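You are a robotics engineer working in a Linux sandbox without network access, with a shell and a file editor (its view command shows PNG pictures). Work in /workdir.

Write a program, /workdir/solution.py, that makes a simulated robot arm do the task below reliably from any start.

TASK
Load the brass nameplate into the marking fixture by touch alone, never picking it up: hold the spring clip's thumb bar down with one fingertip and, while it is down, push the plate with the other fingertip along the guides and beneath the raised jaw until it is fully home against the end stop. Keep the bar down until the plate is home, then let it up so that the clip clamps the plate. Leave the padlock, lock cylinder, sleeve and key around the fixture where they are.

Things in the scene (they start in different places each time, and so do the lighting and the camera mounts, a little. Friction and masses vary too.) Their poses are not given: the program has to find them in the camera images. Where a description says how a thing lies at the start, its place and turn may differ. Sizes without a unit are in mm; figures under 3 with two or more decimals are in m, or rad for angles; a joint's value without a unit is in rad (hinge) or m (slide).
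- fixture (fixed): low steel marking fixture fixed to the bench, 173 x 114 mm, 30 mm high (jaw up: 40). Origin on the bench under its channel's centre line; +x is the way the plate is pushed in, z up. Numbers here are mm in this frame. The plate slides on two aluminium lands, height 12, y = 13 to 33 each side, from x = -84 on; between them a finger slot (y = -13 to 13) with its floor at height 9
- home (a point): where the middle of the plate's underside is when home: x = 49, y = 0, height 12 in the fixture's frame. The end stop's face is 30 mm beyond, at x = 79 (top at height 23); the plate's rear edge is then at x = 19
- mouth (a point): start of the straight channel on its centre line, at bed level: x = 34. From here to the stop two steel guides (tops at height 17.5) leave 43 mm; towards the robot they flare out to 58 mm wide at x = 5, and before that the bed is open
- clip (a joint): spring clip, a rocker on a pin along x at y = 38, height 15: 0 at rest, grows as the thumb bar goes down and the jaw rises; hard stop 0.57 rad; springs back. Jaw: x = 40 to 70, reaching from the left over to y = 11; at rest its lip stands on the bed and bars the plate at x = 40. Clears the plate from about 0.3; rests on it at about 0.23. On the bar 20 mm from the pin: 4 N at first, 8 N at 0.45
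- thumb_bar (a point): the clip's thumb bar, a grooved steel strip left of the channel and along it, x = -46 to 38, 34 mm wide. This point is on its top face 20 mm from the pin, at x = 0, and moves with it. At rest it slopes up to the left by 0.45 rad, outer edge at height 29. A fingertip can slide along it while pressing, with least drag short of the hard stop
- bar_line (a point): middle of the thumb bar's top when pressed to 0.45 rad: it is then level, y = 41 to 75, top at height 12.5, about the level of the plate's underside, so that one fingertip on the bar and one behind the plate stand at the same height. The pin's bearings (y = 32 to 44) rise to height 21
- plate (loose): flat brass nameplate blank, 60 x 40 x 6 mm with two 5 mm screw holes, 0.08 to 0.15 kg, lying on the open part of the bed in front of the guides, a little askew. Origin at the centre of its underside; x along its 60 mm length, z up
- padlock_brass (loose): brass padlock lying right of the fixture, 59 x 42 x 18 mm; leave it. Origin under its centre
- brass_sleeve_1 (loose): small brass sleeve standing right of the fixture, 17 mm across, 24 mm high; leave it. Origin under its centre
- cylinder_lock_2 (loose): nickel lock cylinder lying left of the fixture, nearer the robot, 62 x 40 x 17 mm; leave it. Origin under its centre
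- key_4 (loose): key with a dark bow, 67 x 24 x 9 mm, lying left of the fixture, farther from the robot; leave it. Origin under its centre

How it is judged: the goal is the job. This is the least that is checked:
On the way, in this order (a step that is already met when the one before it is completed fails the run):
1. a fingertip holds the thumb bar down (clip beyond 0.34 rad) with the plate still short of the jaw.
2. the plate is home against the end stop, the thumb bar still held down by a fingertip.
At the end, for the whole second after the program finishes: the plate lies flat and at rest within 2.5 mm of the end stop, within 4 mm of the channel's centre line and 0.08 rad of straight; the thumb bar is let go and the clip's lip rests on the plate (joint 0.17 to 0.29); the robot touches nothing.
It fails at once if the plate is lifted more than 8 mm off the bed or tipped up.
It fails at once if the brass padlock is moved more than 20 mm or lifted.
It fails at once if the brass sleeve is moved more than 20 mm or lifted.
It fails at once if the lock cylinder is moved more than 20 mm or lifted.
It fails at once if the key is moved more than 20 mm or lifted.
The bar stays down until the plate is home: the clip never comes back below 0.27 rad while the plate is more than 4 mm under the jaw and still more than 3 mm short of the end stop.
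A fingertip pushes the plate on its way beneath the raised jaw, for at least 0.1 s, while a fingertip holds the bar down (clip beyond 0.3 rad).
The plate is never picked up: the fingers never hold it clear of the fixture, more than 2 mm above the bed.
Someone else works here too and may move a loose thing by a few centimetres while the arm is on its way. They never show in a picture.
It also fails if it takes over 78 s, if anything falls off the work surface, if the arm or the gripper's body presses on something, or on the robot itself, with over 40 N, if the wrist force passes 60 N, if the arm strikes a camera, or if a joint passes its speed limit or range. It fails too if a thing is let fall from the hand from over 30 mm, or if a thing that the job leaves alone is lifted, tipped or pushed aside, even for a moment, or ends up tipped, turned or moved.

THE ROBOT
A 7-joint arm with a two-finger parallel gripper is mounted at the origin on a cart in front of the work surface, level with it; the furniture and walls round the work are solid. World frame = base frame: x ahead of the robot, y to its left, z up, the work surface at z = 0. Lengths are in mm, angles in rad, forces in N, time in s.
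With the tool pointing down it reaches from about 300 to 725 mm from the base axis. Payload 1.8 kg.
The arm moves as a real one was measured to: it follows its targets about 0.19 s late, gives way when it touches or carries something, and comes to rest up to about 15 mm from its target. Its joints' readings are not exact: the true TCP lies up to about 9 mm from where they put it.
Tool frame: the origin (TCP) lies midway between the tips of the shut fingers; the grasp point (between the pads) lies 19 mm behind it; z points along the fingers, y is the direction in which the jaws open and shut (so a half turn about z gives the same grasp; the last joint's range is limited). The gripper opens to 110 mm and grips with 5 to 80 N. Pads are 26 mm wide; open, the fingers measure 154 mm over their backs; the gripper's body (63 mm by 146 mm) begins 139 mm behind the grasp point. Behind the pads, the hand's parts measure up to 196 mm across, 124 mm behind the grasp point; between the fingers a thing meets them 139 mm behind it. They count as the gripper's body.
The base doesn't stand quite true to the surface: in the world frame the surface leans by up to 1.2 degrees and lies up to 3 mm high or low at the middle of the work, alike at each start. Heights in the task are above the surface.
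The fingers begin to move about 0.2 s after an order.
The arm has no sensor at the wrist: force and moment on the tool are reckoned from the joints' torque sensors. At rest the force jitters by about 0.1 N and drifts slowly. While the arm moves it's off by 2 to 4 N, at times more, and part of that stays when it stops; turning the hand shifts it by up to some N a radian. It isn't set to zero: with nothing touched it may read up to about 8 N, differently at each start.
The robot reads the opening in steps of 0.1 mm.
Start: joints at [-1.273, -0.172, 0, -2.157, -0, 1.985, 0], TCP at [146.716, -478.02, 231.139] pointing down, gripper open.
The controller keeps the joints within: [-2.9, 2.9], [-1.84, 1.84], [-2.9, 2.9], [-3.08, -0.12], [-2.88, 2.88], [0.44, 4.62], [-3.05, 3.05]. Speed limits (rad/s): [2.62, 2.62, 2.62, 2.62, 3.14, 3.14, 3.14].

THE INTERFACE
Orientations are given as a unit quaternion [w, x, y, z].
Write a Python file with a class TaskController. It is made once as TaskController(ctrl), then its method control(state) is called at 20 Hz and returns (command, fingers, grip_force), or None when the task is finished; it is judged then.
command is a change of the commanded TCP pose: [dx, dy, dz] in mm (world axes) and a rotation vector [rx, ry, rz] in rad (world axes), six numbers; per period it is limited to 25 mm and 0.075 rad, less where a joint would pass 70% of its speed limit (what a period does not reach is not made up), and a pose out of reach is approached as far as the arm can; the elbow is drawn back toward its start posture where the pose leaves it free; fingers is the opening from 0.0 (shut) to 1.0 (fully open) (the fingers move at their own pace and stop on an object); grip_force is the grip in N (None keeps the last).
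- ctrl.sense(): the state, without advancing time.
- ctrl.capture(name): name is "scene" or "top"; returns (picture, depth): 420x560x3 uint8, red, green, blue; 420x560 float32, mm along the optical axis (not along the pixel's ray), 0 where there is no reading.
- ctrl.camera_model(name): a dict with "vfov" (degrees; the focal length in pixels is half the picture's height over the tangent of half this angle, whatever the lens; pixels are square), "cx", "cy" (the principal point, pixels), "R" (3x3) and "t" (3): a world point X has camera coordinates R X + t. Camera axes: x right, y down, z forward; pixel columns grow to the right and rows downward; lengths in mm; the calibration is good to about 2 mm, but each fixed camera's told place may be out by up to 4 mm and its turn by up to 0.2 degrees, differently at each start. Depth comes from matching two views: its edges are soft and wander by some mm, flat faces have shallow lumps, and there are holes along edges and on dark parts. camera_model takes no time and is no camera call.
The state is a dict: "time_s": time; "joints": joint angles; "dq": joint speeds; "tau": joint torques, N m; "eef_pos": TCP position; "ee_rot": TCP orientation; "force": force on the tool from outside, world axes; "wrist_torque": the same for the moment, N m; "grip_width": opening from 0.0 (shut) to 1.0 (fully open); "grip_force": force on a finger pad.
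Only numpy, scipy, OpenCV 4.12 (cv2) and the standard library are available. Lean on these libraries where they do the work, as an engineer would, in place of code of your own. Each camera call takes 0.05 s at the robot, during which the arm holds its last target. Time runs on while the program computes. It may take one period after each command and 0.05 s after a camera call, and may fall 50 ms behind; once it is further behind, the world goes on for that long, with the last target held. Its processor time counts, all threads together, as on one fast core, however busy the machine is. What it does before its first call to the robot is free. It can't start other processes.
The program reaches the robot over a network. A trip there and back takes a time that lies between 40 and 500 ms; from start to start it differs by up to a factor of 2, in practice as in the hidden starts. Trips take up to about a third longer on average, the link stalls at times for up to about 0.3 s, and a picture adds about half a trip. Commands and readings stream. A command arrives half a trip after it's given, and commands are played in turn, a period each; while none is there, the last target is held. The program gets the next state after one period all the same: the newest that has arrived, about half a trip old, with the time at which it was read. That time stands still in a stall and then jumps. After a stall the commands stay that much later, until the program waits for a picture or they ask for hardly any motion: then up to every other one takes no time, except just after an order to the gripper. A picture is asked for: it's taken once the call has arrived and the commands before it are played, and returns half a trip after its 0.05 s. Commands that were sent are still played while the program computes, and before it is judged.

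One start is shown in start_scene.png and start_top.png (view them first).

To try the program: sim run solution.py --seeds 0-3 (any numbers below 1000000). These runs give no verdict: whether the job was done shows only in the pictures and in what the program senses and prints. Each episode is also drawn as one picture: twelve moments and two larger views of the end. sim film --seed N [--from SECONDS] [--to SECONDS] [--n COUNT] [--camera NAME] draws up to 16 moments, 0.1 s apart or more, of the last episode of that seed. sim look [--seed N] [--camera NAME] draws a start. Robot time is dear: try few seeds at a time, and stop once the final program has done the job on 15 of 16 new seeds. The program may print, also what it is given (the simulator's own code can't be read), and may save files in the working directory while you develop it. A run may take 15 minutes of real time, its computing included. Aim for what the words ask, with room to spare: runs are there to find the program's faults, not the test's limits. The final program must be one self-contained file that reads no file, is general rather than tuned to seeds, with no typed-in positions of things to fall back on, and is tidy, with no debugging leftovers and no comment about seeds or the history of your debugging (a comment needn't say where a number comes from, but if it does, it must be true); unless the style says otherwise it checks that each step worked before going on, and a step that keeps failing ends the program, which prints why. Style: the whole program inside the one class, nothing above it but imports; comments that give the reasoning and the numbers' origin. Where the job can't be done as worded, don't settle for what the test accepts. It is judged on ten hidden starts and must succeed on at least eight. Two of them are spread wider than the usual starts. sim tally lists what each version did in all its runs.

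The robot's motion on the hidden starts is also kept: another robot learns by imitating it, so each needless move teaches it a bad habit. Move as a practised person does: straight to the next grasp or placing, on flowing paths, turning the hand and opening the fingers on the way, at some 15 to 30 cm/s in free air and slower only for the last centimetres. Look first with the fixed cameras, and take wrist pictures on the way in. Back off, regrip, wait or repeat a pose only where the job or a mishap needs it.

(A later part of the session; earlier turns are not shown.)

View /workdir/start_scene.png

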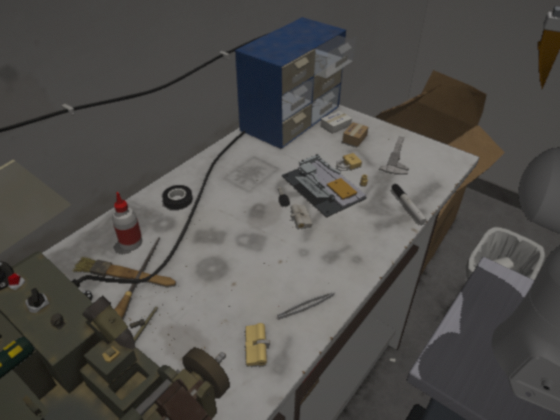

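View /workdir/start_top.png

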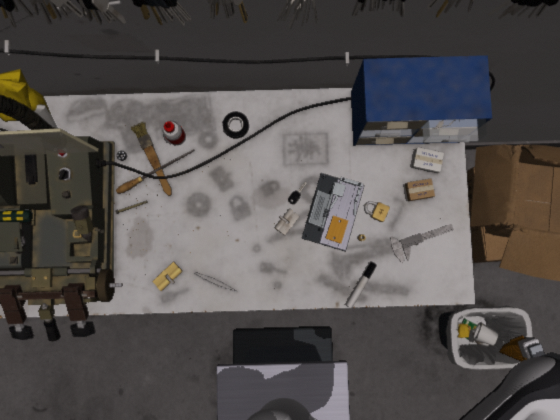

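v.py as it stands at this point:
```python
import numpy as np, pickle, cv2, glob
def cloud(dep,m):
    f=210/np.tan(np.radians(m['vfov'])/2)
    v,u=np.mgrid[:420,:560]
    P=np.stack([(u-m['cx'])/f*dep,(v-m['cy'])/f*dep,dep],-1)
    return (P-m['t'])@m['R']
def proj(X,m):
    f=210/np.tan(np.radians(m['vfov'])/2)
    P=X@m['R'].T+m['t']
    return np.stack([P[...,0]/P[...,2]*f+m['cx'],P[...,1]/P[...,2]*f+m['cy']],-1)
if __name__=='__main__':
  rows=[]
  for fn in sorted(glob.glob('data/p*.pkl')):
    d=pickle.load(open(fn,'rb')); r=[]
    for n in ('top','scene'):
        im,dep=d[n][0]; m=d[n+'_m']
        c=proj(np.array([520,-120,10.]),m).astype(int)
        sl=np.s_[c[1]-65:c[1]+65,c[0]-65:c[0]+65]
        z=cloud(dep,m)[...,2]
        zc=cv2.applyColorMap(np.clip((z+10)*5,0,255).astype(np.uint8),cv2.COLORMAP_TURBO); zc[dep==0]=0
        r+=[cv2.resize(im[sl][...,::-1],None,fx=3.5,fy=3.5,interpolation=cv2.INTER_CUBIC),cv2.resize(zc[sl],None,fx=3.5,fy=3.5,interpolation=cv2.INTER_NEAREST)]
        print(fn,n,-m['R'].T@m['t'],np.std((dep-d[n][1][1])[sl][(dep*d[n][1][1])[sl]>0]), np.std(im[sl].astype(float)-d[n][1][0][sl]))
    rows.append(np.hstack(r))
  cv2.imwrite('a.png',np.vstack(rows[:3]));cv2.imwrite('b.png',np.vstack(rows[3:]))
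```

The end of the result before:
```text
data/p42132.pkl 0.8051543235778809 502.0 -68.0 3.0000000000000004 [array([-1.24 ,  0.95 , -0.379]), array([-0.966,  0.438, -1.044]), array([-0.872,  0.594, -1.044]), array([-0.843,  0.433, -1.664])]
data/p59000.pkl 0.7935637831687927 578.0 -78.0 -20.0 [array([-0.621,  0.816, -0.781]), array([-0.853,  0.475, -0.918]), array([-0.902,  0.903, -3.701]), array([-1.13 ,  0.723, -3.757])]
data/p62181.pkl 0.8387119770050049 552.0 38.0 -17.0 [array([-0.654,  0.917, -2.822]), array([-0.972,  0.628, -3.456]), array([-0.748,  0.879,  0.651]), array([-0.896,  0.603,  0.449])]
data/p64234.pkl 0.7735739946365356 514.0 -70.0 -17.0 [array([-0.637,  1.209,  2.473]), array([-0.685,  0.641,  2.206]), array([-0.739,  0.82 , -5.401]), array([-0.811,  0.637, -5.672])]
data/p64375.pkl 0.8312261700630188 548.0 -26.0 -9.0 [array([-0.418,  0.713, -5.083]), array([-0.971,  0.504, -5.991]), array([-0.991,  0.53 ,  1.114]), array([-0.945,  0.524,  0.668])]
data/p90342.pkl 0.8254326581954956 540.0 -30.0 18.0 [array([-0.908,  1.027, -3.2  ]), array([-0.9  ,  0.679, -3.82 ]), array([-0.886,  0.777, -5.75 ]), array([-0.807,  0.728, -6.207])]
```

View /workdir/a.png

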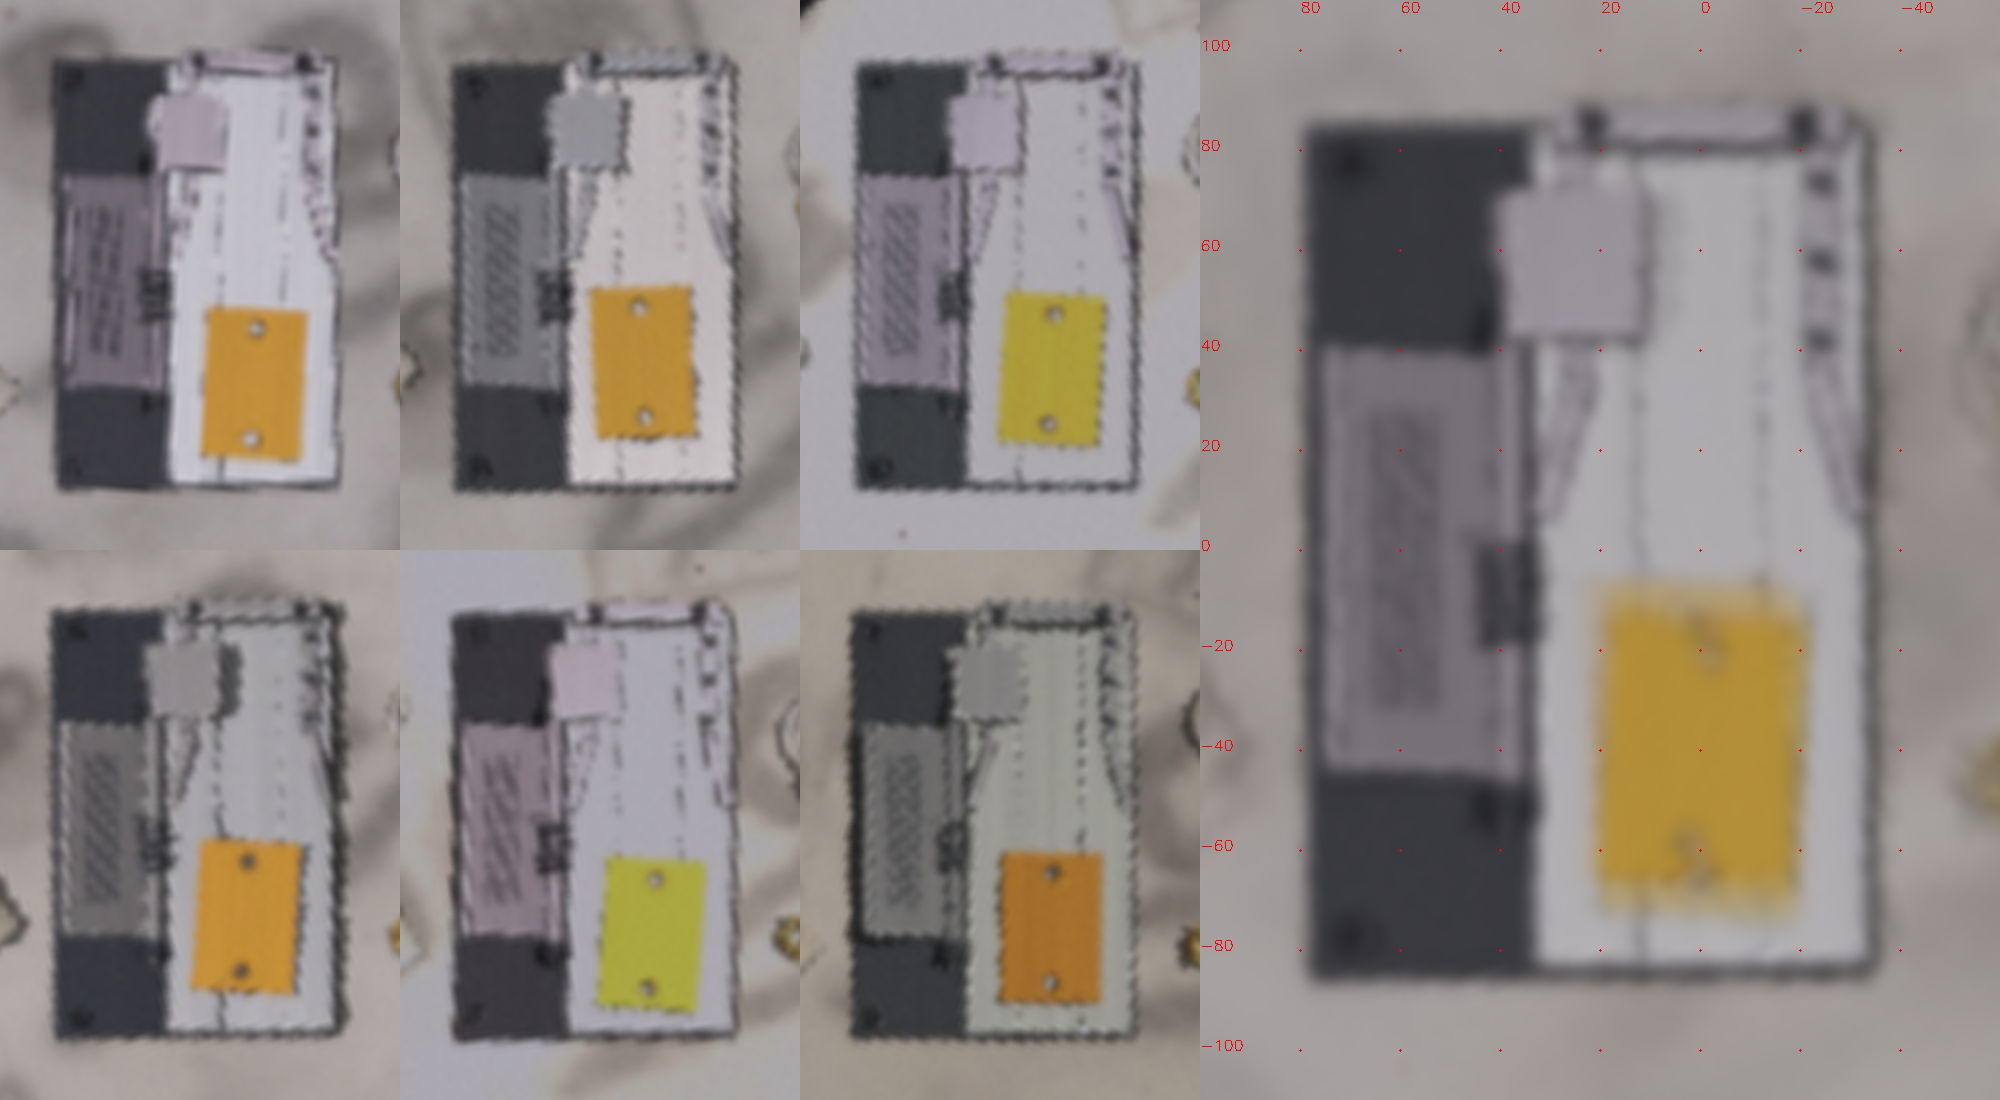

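```bash
cd /workdir; cat > g.py <<'E'
import pickle,numpy as np,cv2,glob,time
from v import *
from scipy.optimize import least_squares
from scipy.spatial.transform import Rotation as Ro
np.set_printoptions(precision=2,suppress=True,linewidth=200)
d=pickle.load(open('data/arm.pkl','rb')); m=d['sm']
def wedge(w,sg,t0,sl,hw,H=60):
    return np.array([[x,sg*(w/2+t),-h] for x in(-hw,hw) for h,t in((0,0),(0,t0),(H,0),(H,t0+sl*H))])
def chroma(im):
    im=im.astype(np.float32); return im[...,0]-im[...,2]
def sil(i,b,geo,S=8,H=60):
    st=d['pics'][i][2]; R=Ro.from_quat(st['ee_rot'],scalar_first=True).as_matrix()
    return [cv2.convexHull(proj(wedge(st['grip_width']*110,sg,*geo,H)@R.T+st['eef_pos']+b,m).astype(np.float32))[:,0] for sg in(-1,1)]
t=[]
for i,b in ((5,[-5,-4,-6]),(6,[-5,-4,-6]),(1,[-5,-4,-6])):
    (im,dep),_,st=d['pics'][i]; R=Ro.from_quat(st['ee_rot'],scalar_first=True).as_matrix()
    P=(cloud(dep,m)-st['eef_pos'])@R
    k=(abs(P[...,0])<35)&(abs(P[...,1])<110)&(P[...,2]<15)&(P[...,2]>-140)&(chroma(im)>20)
    Q=P[k]; o=np.zeros((700,1300,3),np.uint8)
    for q in Q:
        cv2.circle(o,(int(450+4*q[1]),int(600+4*q[2])),1,(255,255,255),-1);cv2.circle(o,(int(1100+4*q[0]),int(600+4*q[2])),1,(255,255,255),-1)
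    for z in range(-140,21,20): cv2.line(o,(0,600+4*z),(1300,600+4*z),(0,100,0))
    for y in range(-100,101,20): cv2.line(o,(450+4*y,0),(450+4*y,700),(0,100,0))
    for y in range(-40,41,20): cv2.line(o,(1100+4*y,0),(1100+4*y,700),(0,100,0))
    t.append(o)
cv2.imwrite('a.png',np.vstack(t))
E
python3 g.py
```

View /workdir/a.png

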